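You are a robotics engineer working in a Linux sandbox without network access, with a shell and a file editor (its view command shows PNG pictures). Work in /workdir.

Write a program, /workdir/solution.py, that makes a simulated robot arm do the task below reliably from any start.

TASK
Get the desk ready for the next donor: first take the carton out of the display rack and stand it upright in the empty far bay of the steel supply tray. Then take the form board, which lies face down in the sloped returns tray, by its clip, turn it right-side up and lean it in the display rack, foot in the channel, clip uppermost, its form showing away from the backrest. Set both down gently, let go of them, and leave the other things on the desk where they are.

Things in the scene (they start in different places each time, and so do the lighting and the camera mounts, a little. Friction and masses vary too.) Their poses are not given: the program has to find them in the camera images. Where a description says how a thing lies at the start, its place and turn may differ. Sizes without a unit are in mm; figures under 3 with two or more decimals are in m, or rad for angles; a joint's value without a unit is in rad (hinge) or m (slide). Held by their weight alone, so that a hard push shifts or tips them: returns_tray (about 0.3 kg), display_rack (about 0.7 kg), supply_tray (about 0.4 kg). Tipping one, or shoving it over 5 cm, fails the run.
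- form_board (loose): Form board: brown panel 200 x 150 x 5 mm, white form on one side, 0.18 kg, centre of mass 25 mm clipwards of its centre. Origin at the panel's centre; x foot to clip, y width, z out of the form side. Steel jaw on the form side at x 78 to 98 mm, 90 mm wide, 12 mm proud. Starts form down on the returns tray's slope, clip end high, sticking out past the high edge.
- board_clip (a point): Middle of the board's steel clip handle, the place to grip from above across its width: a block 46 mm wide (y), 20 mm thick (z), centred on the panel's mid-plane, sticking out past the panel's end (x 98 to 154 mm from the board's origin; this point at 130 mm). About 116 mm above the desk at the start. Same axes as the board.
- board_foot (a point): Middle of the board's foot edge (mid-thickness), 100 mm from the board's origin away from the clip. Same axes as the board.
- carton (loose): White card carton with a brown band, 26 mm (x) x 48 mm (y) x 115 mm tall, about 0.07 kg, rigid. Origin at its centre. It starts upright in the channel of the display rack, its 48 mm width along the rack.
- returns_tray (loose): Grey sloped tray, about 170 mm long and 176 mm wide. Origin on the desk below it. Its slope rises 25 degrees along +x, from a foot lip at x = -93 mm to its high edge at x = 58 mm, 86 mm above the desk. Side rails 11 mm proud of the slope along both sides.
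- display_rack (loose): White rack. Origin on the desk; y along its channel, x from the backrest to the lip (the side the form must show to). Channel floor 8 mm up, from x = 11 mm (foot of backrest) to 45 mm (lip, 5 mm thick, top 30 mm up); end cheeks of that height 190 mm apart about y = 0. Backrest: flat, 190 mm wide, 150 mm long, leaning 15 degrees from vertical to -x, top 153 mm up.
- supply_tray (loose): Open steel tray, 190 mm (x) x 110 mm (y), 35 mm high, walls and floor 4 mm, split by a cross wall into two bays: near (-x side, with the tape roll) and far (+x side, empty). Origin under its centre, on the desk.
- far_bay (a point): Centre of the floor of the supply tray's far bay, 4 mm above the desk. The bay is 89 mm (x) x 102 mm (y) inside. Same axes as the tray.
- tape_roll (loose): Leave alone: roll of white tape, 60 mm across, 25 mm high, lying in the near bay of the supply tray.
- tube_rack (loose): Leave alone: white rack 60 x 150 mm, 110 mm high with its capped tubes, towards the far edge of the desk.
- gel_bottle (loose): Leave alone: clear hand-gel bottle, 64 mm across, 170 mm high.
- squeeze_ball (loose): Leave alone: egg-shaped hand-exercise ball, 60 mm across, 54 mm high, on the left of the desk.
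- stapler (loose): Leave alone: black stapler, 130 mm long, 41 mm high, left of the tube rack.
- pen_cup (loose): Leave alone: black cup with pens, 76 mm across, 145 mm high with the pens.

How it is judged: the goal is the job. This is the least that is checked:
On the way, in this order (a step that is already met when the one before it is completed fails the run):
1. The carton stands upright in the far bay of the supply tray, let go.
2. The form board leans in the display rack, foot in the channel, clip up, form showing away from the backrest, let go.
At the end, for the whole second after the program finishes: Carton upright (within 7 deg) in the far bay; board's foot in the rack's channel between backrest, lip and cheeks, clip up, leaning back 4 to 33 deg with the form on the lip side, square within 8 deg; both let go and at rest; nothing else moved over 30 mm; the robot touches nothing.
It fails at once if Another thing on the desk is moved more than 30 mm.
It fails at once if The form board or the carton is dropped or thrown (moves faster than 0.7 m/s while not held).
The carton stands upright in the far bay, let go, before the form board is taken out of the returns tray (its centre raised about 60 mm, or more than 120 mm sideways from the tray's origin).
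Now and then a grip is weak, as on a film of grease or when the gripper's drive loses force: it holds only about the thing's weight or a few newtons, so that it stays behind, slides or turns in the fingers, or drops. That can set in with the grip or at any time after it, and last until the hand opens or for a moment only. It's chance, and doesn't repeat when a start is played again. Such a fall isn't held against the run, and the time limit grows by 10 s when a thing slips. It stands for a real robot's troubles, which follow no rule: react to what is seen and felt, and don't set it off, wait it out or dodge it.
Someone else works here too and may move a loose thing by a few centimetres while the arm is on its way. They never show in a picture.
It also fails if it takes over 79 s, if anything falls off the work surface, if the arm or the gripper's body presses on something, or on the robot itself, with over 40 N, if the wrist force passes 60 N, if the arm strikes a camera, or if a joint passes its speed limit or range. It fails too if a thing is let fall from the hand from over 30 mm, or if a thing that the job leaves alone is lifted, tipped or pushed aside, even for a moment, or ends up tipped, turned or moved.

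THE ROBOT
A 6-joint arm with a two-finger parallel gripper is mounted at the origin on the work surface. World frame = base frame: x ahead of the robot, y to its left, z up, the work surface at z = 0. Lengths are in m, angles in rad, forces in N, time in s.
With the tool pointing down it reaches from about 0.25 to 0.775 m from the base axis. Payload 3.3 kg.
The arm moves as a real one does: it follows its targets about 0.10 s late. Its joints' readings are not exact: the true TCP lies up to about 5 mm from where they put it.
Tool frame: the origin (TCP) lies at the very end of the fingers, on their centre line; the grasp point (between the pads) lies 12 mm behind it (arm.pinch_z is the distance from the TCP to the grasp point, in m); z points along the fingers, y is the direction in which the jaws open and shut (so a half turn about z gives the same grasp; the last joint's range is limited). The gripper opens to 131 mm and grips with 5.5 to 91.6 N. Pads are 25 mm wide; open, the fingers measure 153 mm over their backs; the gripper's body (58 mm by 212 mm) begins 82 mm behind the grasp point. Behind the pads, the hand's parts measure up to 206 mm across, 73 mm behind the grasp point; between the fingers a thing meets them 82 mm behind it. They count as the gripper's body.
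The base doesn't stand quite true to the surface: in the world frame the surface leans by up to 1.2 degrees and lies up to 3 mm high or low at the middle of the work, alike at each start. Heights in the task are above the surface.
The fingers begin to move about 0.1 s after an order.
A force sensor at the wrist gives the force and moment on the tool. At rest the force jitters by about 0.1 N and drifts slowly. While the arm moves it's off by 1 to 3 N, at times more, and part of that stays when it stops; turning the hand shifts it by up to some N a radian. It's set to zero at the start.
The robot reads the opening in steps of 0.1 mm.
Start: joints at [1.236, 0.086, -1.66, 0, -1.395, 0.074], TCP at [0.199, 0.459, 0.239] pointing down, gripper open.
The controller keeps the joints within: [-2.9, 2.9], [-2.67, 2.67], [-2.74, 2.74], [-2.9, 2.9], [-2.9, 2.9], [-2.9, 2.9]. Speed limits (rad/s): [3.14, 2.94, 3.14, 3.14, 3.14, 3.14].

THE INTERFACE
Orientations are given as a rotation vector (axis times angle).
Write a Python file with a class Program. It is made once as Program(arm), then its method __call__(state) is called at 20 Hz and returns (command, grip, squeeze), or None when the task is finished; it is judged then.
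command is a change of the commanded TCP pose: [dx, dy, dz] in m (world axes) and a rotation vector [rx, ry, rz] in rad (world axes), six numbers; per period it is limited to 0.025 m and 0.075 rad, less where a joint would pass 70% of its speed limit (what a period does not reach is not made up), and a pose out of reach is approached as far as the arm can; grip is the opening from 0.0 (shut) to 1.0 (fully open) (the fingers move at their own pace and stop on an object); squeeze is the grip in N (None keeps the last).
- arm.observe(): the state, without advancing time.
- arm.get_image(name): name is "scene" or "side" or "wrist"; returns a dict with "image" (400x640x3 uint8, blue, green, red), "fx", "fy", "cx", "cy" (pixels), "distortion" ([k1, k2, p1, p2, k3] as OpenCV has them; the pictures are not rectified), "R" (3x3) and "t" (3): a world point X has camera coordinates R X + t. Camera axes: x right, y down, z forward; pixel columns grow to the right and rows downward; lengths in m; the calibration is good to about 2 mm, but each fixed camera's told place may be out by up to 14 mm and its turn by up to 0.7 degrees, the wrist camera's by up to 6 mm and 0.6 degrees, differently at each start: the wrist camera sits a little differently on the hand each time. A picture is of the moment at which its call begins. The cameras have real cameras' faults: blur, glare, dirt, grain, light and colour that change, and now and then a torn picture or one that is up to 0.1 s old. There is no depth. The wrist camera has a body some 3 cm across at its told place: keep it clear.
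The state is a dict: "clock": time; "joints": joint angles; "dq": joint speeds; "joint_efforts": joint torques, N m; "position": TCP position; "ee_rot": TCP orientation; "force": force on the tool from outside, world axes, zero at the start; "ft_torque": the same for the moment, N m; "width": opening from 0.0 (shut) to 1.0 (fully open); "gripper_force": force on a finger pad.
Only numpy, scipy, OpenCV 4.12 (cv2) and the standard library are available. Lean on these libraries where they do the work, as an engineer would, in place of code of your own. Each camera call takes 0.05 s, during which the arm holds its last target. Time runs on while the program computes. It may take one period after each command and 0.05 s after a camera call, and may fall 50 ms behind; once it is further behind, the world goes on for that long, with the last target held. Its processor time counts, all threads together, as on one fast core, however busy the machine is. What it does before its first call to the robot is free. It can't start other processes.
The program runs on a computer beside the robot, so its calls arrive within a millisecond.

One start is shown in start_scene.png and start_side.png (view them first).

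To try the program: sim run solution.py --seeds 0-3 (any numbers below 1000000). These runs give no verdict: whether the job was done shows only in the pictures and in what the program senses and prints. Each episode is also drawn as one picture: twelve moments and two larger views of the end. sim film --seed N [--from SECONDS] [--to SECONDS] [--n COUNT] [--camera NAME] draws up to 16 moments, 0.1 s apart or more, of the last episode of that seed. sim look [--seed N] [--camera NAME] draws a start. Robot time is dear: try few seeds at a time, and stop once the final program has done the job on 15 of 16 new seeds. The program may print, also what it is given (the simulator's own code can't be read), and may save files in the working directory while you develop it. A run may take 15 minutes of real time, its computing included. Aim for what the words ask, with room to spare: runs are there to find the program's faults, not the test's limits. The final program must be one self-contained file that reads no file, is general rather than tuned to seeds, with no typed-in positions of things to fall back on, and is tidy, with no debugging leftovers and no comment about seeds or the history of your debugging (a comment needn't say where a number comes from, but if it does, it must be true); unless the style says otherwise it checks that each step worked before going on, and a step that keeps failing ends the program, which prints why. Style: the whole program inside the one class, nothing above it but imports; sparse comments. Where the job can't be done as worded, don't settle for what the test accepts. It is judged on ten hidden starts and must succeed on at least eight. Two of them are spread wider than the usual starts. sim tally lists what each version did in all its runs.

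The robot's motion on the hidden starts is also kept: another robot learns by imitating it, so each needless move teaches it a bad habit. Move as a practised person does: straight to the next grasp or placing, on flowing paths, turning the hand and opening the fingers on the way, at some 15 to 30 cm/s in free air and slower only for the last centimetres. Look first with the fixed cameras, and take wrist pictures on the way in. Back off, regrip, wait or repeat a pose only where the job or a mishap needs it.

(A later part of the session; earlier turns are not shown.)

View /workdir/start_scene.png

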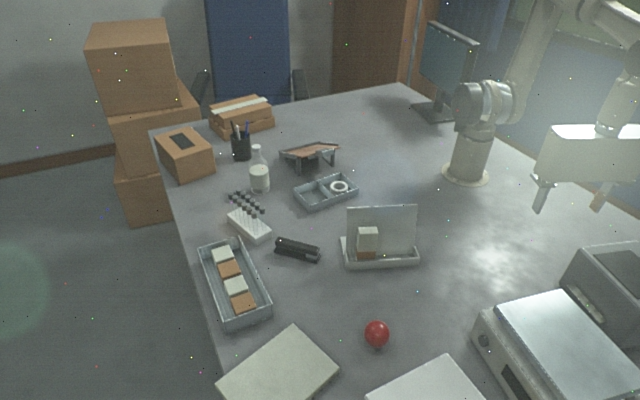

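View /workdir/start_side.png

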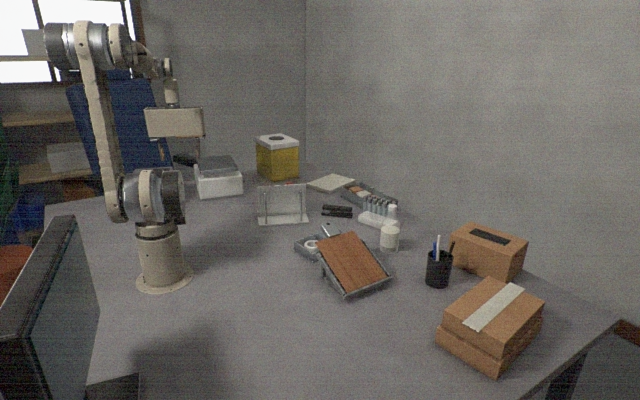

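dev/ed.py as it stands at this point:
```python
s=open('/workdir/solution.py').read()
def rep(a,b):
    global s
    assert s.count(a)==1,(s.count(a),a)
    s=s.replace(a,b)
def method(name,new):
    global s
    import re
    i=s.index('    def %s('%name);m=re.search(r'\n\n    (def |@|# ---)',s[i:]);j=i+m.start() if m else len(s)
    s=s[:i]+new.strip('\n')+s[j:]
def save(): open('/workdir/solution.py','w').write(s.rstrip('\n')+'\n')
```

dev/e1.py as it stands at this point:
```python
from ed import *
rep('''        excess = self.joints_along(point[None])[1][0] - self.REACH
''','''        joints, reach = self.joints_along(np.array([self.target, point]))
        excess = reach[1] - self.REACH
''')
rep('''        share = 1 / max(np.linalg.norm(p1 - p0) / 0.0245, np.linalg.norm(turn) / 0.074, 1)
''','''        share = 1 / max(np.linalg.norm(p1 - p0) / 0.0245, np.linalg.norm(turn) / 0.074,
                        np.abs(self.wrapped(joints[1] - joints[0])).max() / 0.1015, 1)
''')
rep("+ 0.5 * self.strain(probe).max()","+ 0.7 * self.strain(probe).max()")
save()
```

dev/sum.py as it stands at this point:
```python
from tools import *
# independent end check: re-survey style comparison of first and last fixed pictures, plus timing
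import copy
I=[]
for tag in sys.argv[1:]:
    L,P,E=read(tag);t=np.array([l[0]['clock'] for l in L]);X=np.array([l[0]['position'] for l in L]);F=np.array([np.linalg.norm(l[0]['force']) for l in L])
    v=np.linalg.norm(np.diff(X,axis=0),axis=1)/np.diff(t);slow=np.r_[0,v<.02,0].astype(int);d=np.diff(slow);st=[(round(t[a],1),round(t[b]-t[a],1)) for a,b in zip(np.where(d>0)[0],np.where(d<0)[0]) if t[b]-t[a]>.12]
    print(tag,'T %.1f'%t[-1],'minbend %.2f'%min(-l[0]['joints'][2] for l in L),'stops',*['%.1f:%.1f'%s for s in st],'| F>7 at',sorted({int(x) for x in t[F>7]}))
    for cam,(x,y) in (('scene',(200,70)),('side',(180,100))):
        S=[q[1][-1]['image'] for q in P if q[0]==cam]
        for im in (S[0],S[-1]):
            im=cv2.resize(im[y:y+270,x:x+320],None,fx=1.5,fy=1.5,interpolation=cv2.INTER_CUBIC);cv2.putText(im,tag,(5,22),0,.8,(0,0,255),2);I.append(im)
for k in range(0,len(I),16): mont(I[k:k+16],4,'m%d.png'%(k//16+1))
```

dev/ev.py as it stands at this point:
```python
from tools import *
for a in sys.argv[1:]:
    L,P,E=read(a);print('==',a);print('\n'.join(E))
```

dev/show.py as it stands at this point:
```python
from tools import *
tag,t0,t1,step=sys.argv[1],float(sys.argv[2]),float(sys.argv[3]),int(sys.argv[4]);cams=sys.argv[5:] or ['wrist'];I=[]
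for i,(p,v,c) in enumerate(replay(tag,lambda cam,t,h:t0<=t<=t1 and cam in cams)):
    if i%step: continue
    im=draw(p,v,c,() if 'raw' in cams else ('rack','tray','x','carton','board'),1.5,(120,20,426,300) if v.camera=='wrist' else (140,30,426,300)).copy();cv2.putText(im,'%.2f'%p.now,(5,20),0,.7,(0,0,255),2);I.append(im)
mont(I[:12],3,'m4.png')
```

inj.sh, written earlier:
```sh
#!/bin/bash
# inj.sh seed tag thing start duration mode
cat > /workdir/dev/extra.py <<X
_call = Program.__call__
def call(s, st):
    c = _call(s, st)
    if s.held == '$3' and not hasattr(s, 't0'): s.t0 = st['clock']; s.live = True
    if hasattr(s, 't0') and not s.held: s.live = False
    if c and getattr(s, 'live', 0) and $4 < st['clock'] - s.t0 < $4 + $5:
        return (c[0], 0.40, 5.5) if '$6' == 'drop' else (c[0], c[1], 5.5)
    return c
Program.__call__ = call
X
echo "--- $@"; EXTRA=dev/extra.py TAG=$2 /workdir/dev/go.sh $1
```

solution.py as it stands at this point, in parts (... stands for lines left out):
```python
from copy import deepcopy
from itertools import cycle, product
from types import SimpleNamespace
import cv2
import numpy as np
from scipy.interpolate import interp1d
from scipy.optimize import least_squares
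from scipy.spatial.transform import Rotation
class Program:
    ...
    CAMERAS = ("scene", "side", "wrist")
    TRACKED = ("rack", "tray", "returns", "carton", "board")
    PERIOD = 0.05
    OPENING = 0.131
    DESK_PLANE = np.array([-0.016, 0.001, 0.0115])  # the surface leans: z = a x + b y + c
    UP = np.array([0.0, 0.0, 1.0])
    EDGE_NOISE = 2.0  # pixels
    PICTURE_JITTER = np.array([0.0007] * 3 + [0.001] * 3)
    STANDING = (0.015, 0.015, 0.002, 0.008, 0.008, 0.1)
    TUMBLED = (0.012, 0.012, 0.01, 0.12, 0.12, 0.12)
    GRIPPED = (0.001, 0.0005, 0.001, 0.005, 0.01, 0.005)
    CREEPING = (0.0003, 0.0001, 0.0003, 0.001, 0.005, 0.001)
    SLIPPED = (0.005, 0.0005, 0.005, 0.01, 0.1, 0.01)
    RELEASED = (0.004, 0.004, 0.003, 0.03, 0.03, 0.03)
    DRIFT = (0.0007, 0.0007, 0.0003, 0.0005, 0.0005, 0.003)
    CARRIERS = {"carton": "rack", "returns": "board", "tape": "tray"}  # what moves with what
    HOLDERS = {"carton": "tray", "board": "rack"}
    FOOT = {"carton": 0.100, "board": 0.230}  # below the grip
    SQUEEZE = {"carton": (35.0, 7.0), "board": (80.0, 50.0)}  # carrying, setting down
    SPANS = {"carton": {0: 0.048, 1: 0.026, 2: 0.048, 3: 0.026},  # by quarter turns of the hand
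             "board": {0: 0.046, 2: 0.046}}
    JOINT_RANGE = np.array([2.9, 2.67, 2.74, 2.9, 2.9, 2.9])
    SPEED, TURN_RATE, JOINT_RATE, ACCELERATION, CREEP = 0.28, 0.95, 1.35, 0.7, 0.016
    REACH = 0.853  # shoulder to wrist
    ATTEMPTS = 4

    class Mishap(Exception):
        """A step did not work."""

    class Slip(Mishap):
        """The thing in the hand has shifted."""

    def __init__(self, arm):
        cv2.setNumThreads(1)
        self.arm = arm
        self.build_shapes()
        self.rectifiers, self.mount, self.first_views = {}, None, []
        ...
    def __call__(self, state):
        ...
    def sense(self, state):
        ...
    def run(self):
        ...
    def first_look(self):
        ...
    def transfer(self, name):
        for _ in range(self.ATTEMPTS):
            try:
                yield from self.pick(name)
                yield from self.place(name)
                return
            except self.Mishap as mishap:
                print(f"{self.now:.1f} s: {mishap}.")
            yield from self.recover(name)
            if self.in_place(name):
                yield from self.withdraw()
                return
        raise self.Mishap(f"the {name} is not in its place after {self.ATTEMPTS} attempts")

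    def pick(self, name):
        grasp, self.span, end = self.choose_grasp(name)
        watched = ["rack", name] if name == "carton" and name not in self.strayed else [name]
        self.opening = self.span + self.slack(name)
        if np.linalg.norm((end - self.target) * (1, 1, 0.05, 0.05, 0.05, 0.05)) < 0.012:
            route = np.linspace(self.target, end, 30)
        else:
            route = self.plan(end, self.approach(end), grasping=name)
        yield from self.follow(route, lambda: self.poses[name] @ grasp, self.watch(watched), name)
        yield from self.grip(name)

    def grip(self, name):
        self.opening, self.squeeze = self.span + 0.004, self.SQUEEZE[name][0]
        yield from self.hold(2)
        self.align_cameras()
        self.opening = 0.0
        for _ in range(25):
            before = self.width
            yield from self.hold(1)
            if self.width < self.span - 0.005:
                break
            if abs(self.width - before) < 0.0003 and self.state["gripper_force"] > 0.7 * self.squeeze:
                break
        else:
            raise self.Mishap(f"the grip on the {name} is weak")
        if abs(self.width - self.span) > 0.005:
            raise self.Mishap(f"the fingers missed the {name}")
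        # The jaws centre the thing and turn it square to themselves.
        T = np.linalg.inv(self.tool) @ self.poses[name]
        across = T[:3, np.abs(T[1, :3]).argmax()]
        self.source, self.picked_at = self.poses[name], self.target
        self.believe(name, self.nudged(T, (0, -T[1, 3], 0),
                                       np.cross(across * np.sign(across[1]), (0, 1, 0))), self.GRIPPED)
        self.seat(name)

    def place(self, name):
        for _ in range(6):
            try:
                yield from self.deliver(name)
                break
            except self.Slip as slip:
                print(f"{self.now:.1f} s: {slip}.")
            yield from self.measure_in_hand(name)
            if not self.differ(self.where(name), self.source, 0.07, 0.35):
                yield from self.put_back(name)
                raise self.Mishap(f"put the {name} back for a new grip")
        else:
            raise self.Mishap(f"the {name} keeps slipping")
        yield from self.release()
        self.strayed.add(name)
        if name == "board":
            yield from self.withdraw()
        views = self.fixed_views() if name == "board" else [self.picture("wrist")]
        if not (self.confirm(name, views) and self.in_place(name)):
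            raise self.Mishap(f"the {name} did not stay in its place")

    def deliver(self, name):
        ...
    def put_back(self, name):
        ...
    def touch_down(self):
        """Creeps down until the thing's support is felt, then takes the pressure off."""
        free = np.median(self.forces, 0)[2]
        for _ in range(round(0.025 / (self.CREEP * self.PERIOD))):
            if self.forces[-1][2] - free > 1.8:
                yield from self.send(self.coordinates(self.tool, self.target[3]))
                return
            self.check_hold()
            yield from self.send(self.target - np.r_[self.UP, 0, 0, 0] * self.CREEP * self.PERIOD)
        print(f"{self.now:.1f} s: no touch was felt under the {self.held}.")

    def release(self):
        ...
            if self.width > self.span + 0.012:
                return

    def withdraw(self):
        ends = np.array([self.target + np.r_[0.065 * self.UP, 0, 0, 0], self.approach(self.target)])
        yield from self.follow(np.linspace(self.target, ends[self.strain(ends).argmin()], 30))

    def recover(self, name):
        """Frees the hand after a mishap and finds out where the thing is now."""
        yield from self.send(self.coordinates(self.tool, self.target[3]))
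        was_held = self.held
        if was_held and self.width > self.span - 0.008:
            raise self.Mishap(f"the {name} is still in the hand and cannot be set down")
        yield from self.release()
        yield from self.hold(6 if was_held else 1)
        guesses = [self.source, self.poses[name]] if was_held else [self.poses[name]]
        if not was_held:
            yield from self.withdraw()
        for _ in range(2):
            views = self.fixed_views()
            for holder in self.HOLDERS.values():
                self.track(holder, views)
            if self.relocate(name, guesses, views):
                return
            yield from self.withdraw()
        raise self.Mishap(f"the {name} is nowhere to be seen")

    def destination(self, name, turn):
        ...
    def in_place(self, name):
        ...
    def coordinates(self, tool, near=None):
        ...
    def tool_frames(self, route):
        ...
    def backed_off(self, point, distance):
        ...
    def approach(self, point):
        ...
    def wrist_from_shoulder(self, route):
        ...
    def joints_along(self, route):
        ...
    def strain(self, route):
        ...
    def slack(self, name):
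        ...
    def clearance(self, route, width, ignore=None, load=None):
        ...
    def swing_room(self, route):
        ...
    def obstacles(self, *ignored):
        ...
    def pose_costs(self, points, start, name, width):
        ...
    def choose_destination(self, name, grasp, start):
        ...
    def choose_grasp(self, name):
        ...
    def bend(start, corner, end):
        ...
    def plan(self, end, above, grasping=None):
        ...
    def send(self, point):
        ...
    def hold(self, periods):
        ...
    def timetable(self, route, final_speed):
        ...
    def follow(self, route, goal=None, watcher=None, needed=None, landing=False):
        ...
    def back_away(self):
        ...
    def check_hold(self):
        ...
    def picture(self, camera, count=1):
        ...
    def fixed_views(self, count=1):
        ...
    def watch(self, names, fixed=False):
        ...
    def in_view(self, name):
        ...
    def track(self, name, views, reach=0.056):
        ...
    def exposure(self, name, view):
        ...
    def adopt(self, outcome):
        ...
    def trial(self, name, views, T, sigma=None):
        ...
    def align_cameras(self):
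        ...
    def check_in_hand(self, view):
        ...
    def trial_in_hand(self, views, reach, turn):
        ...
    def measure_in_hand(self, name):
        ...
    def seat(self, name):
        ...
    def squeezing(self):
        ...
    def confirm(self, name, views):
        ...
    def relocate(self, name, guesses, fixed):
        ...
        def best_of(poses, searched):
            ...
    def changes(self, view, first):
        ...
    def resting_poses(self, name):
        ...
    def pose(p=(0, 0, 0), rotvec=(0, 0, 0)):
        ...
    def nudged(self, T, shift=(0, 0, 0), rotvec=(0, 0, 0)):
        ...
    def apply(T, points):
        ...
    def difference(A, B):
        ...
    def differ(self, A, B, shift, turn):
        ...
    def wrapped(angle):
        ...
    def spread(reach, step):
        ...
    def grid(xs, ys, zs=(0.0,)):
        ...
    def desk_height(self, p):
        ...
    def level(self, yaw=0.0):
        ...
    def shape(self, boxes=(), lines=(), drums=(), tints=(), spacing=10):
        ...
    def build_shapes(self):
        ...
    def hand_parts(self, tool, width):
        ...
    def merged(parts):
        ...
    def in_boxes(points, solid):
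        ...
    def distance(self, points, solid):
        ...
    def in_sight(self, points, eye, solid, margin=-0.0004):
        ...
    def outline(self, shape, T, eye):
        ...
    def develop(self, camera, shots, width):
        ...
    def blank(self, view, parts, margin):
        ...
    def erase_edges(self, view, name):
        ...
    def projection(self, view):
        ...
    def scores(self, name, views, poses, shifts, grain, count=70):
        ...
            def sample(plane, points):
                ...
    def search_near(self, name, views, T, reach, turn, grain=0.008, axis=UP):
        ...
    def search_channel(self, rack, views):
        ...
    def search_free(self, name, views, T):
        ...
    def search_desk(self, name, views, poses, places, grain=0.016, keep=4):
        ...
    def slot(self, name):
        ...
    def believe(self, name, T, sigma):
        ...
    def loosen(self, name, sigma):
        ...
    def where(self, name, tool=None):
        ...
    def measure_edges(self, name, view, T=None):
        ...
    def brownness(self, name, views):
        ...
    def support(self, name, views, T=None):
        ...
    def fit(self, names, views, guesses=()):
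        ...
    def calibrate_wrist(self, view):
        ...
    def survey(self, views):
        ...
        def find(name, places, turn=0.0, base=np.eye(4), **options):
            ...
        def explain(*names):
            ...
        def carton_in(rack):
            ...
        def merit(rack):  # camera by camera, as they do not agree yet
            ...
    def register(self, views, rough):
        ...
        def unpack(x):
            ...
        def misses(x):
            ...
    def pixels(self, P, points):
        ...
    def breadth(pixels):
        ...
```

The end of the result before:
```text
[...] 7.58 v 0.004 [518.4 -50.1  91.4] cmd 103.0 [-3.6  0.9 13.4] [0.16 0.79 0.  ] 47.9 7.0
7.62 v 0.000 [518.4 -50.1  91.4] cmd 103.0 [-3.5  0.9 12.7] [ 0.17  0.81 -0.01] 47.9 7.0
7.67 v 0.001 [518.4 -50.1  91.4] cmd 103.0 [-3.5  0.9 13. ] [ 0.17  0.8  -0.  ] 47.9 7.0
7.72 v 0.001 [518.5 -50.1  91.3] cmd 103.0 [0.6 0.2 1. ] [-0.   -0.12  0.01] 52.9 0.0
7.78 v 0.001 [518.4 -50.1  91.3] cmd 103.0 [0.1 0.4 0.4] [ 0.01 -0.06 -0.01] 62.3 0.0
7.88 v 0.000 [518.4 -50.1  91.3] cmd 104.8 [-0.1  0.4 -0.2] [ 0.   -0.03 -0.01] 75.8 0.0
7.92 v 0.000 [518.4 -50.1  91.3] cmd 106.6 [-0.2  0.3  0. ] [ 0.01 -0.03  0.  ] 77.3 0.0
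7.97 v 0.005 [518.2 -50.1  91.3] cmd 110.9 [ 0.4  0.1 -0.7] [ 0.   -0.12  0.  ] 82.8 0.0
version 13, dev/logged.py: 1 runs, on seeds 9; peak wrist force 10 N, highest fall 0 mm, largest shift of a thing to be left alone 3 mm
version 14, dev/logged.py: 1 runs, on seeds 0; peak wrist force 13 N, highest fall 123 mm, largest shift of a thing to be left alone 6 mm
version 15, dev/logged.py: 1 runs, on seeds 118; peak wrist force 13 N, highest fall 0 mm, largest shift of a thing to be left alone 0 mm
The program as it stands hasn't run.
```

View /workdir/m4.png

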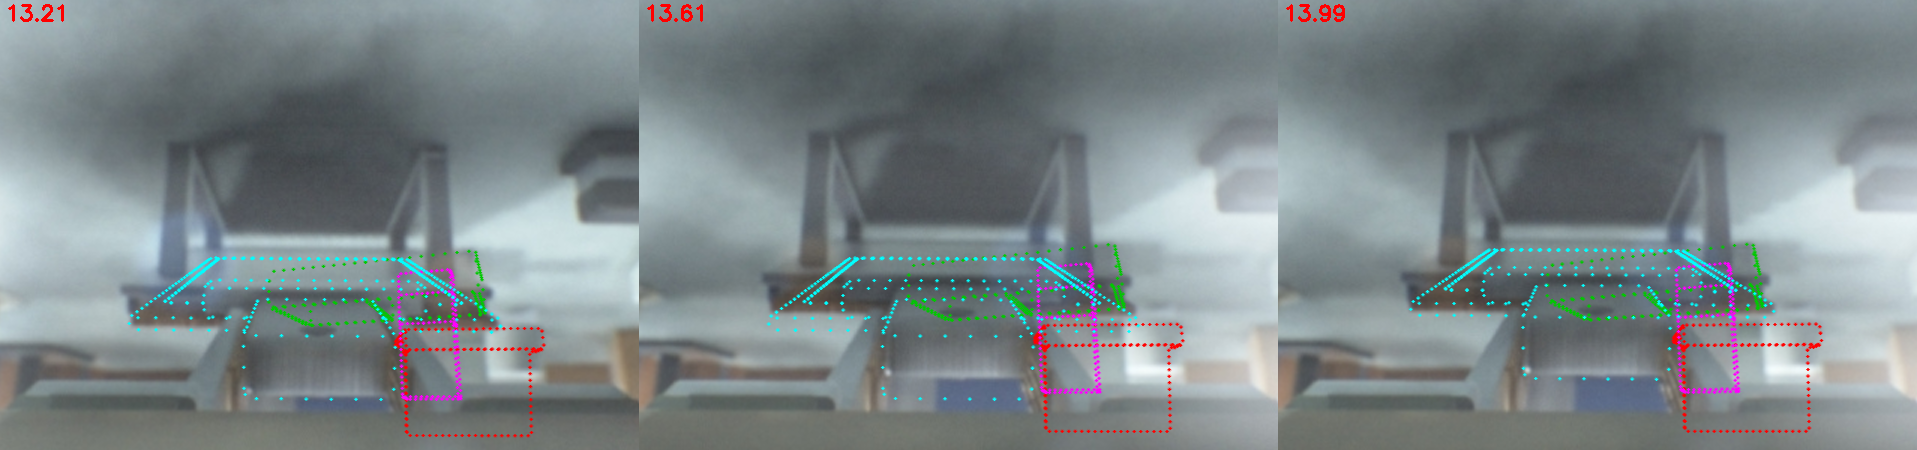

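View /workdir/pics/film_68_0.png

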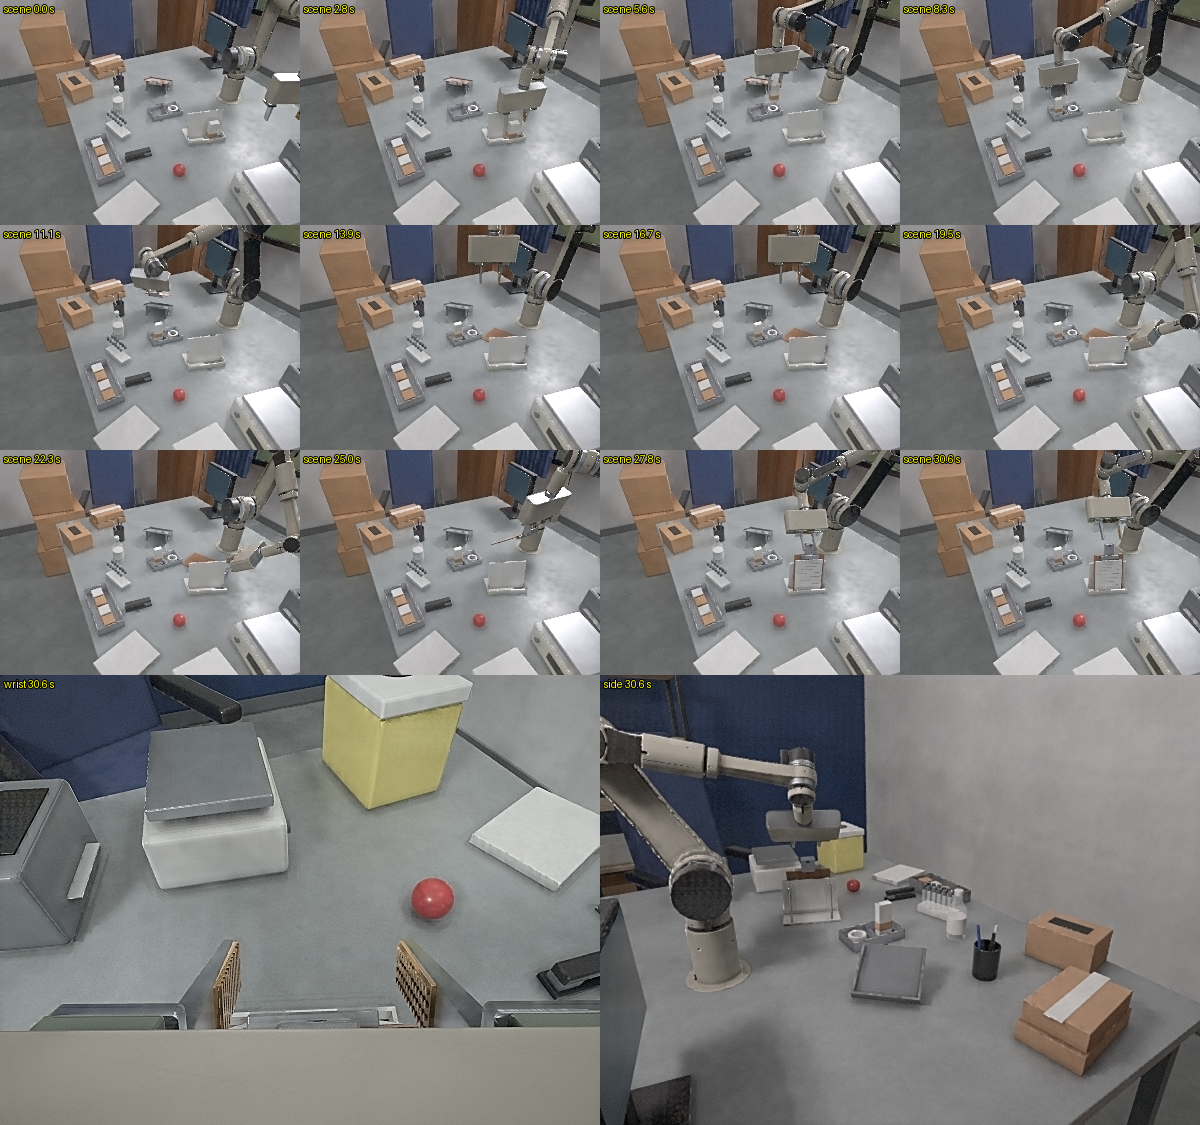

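```bash
cd /workdir/dev && cat > e1.py <<'E'
from ed import *
rep('''                print(f"{self.now:.1f} s: {mishap}.")
            yield from self.recover(name)
''','''                print(f"{self.now:.1f} s: {mishap}.")
                at_hand = isinstance(mishap, self.Slip)
            yield from self.recover(name, at_hand)
''')
rep('''"""The thing in the hand has shifted."""''','''"""The grip does not hold the thing as it should."""''')
rep('self.Mishap(f"the grip on the {name} is weak")','self.Slip(f"the grip on the {name} is weak")')
rep('self.Mishap(f"put the {name} back','self.Slip(f"put the {name} back')
rep('def recover(self, name):','def recover(self, name, at_hand):')
rep('''        guesses = [self.source, self.poses[name]] if was_held''','''        if at_hand and self.confirm(name, [self.picture(c) for c in self.CAMERAS]):
            return
        guesses = [self.source, self.poses[name]] if was_held''')
rep('0.05, 0.05, 0.05, 0.05)) < 0.012','0.05, 0.05, 0.05, 0.05)) < 0.018')
rep('''        for _ in range(round(0.025 / (self.CREEP * self.PERIOD))):
            if self.forces[-1][2] - free > 1.8:
''','''        for depth in np.arange(0, 0.025, self.CREEP * self.PERIOD):
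            support = np.array(self.forces[-3:])[:, 2] - free
            if support[-1] > 1.8 or depth > 0.005 and support.min() > 1.0:
''')
save()
E
python3 e1.py; cd ..; python3 -m pyflakes solution.py 2>&1 | head; awk 'length>105{print FILENAME": "FNR": "length}' solution.py
dev/inj.sh 12 b carton 0.1 99 weak; dev/inj.sh 11 b board 0.35 99 weak; python3 dev/sum.py 12b 11b
```

View /workdir/m1.png

```text
solution.py: 571: 110
solution.py: 607: 106
solution.py: 621: 107
solution.py: 627: 110
solution.py: 1249: 106
solution.py: 1250: 108
solution.py: 1264: 109
--- 12 b carton 0.1 99 weak
seed 12: ran (25.08 s, 0.83 s of it while the program computed)
  peaks (forces smoothed over 0.04 s; joint_speed as a share of its limit): {'wrist_N': 9.72, 'joint_speed': 0.53}
  printed:
    6.1 s: the carton is slipping in the fingers.
    8.1 s: the carton is slipping in the fingers.
    10.7 s: the carton is slipping in the fingers.
    Done: the carton stands in the far bay and the board leans in the rack.
seed 12 drawn, picture: /workdir/pics/film_70_12.png
--- 11 b board 0.35 99 weak
seed 11: ran (19.72 s, 1.52 s of it while the program computed)
  peaks (forces smoothed over 0.04 s; joint_speed as a share of its limit): {'wrist_N': 11.68, 'joint_speed': 0.41}
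  printed:
    11.2 s: the board is slipping in the fingers.
    13.6 s: the board is slipping in the fingers.
    Done: the carton stands in the far bay and the board leans in the rack.
seed 11 drawn, picture: /workdir/pics/film_71_11.png
12b T 23.6 minbend 0.32 stops 0.0:1.2 5.1:0.8 6.2:1.5 8.2:1.2 10.8:1.5 13.8:0.6 17.1:0.6 21.9:0.9 | F>7 at [14, 22]
11b T 18.2 minbend 1.12 stops 0.0:1.3 3.8:0.6 7.1:0.9 10.0:0.8 11.3:0.9 13.7:0.9 16.6:0.8 | F>7 at [7]
```

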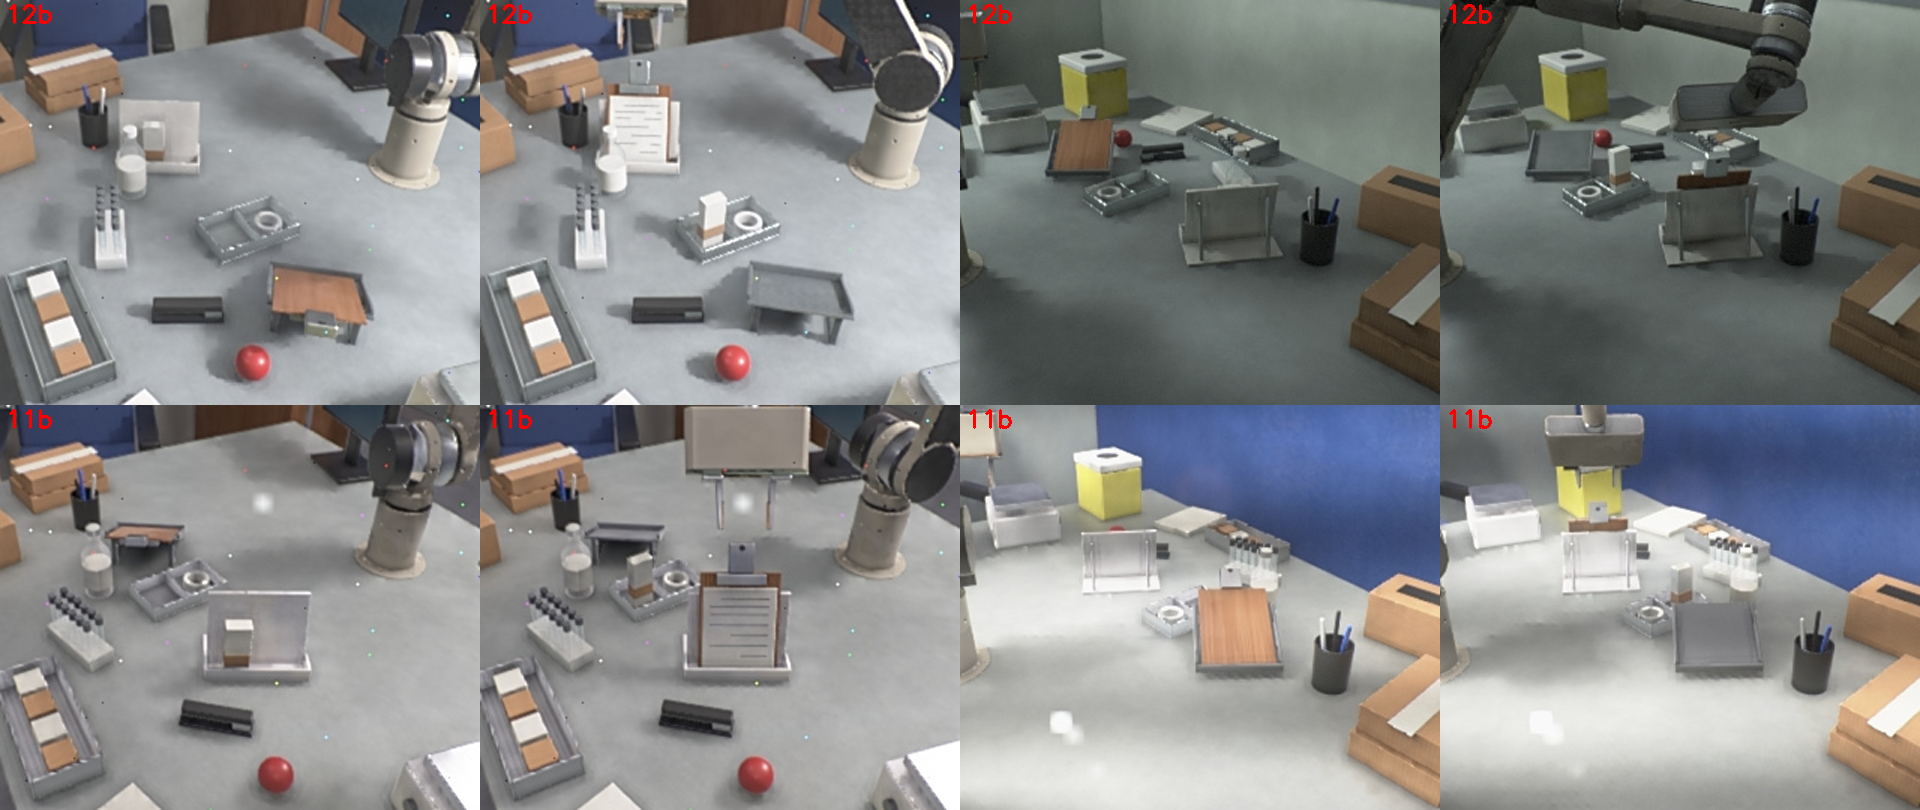

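```bash
cd /workdir; python3 dev/ev.py 12b | awk '$1>4.4 && $1<14.6' | grep -v 'track tray'; python3 dev/ev.py 11b | awk '$1>10.4 && $1<14.6'; python3 dev/show.py 12b 5.7 7.7 1 wrist scene side
```

View /workdir/m4.png

```text
4.43   track rack wrist (539.1 -275.6 6.2|y62.3 t0.8)
4.48   track carton wrist (560.8 -255.0 112.5|y61.8 t1.0)
4.68   track rack wrist (539.3 -275.8 6.4|y62.3 t0.9)
4.73   track carton wrist (560.8 -255.1 112.7|y62.0 t0.9)
5.23 follow end [ 0.561 -0.255  0.113  1.082  0.012  0.01 ] None F [-0.5  0.4  0.2] w 94.0
5.23 grip ['carton']
5.38 align_cameras cpu 0.064 
5.68 grip end [ 0.561 -0.255  0.113  1.082  0.012  0.01 ] (561.1 -255.0 112.6|y62.0 t0.9) F [-0.   0.   0.5] w 47.7
5.68 plan cpu 0.008 
5.68 follow ['tray']
5.78   inhand wrist [0.85] [-0.1 -0.1  0. ] [ 0.  -0.3 -0. ] False gf 35
5.98   inhand wrist [0.92] [-0.1 -0.1  0. ] [-0.  -0.4 -0. ] True gf 5
6.13 measure_in_hand ['carton']
7.58 measure_in_hand end [ 0.561 -0.255  0.149  1.082  0.012  0.01 ] (576.4 -228.0 177.7|y62.5 t11.3) F [-0.2 -0.3 -0.6] w 47.9
7.58 plan cpu 0.012 
7.58 follow ['tray']
7.73   inhand wrist [0.8] [ 0. -0.  0.] [-0. -0.  0.] False gf 5
7.93   inhand wrist [0.37] [-1.2  0.2 13.8] [0.  0.3 0. ] True gf 5
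8.13   inhand wrist [0.75] [-0.9  0.1 13.5] [ 0.   0.6 -0. ] True gf 5
8.13 measure_in_hand ['carton']
9.33 measure_in_hand end [ 0.561 -0.255  0.193  1.082  0.012  0.01 ] (578.4 -224.7 221.3|y62.4 t9.7) F [-0.4  0.  -0.8] w 47.9
9.33 plan cpu 0.008 
9.33 follow ['tray']
9.48   inhand wrist [0.87] [ 0.1  0.1 -0.1] [ 0.  0. -0.] False gf 5
9.68   inhand wrist [0.62] [ 0.7  0.2 -1. ] [0.1 0.4 0. ] False gf 5
9.88   inhand wrist [0.64] [ 1.   0.3 -1.6] [0.1 0.6 0. ] False gf 5
10.08   inhand wrist [0.39] [ 1.   0.3 -1.6] [0.1 0.6 0. ] False gf 5
10.28   inhand wrist [0.26] [ 1.   0.3 -1.6] [0.1 0.6 0. ] False gf 5
10.48   inhand wrist [0.21] [ 1.   0.3 -1.6] [0.1 0.6 0. ] True gf 5
10.68   inhand wrist [0.2] [ 1.   0.3 -1.6] [0.1 0.6 0. ] True gf 5
10.68 measure_in_hand ['carton']
12.18 measure_in_hand end [ 0.54  -0.095  0.196  1.385 -0.08   0.015] (541.5 -90.7 195.6|y79.6 t1.8) F [-0.6 -0.5 -0.9] w 47.9
12.18 plan cpu 0.008 
12.18 follow ['tray']
12.33   inhand wrist [0.56] [-0.1 -0.1  0.2] [-0.  -0.1 -0. ] False gf 5
12.53   inhand wrist [0.56] [-0.1 -0.2  0.3] [-0.  -0.2 -0. ] False gf 5
12.73   inhand wrist [0.57] [-0.1 -0.2  0.4] [-0.  -0.3  0. ] False gf 5
12.93   inhand wrist [0.57] [ 0.  -0.3  0.4] [ 0.  -0.4  0. ] False gf 5
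13.13   inhand wrist [0.58] [ 0.2 -0.3  0.4] [ 0.  -0.5  0.1] False gf 5
13.33   inhand wrist [0.56] [ 0.3 -0.3  0.3] [ 0.1 -0.6  0.1] False gf 5
13.73 follow end [ 0.527  0.046  0.112  1.608 -0.104 -0.005] (527.0 50.6 113.0|y92.2 t1.1) F [-0.6 -0.5 -0.9] w 47.9
13.73 touch_down []
14.08 touch_down end [ 0.527  0.046  0.109  1.608 -0.105 -0.007] (528.0 50.0 108.0|y92.1 t1.0) F [1.3 0.1 9.5] w 47.9
14.08 release []
14.28 release end [ 0.527  0.046  0.109  1.608 -0.105 -0.007] None F [ 0.2 -0.1  1. ] w 62.4
14.28 confirm cpu 0.020 True carton(527.6 51.6 109.6|y92.6 t3.5)
14.28 in_place cpu 0.000 True carton(527.6 51.6 109.6|y92.6 t3.5)
14.28 choose_grasp cpu 0.023  board(560.2 391.1 118.6|y53.8 t65.6)
14.28 plan cpu 0.004 
14.28 follow ['board']
10.59 grip end [ 0.596 -0.188  0.119  1.017  0.059  0.006] (595.9 -188.3 119.1|y58.2 t66.4) F [-0.1  0.2  1.4] w 45.5
10.59 plan cpu 0.122 
10.59 follow []
10.74   inhand wrist [] [0. 0. 0.] [0. 0. 0.] False gf 80
10.94   inhand scene [0.83] [ 0. -0.  0.] [ 0.   0.1 -0. ] False gf 80
11.14   inhand wrist [] [ 0. -0.  0.] [ 0.   0.1 -0. ] True gf 6
11.24 measure_in_hand ['board']
11.88 measure_in_hand end [ 0.596 -0.188  0.195  1.017  0.059  0.006] (594.9 -189.7 194.6|y58.2 t47.8) F [ 0.3 -0.7 -0.9] w 45.9
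11.88 plan cpu 0.096 
11.88 follow []
12.22   inhand wrist [0.86] [-0.1 -0.   0.2] [-0.  -0.1 -0. ] False gf 6
12.42   inhand scene [0.81] [-0.2  0.   0.3] [-0.1 -0.3 -0.1] False gf 6
12.62   inhand wrist [0.24] [-0.2  0.   0.3] [-0.1 -0.3 -0.1] False gf 5
12.82   inhand side [0.81] [-0.3 -0.   0.5] [ 0.1 -0.1  0. ] False gf 6
12.92   track rack scene (497.1 159.7 3.8|y62.3 t1.0)
13.02   inhand wrist [0.37] [-0.3 -0.   0.4] [ 0.1 -0.1  0. ] False gf 6
13.22   inhand scene [0.59] [-0.3 -0.   0.4] [ 0.1 -0.1  0. ] False gf 6
13.32   track rack scene (496.9 159.7 3.7|y62.3 t1.0)
13.42   inhand wrist [0.23] [3.8 0.  1.5] [ 0.2 24.6 -0.5] True gf 5
13.62   inhand side [0.92] [ 4.3 -0.   0.4] [ 0.3 24.6 -0.4] True gf 5
13.62 measure_in_hand ['board']
14.32 measure_in_hand end [ 0.555 -0.008  0.425  1.048 -0.314  0.009] (555.6 -6.7 425.2|y60.1 t2.6) F [-0.2 -0.3 -2. ] w 45.9
14.32 plan cpu 0.012 
14.32 follow []
14.57   inhand wrist [0.76] [-0.  -0.   0.2] [-0.  -0.1  0. ] False gf 5
```

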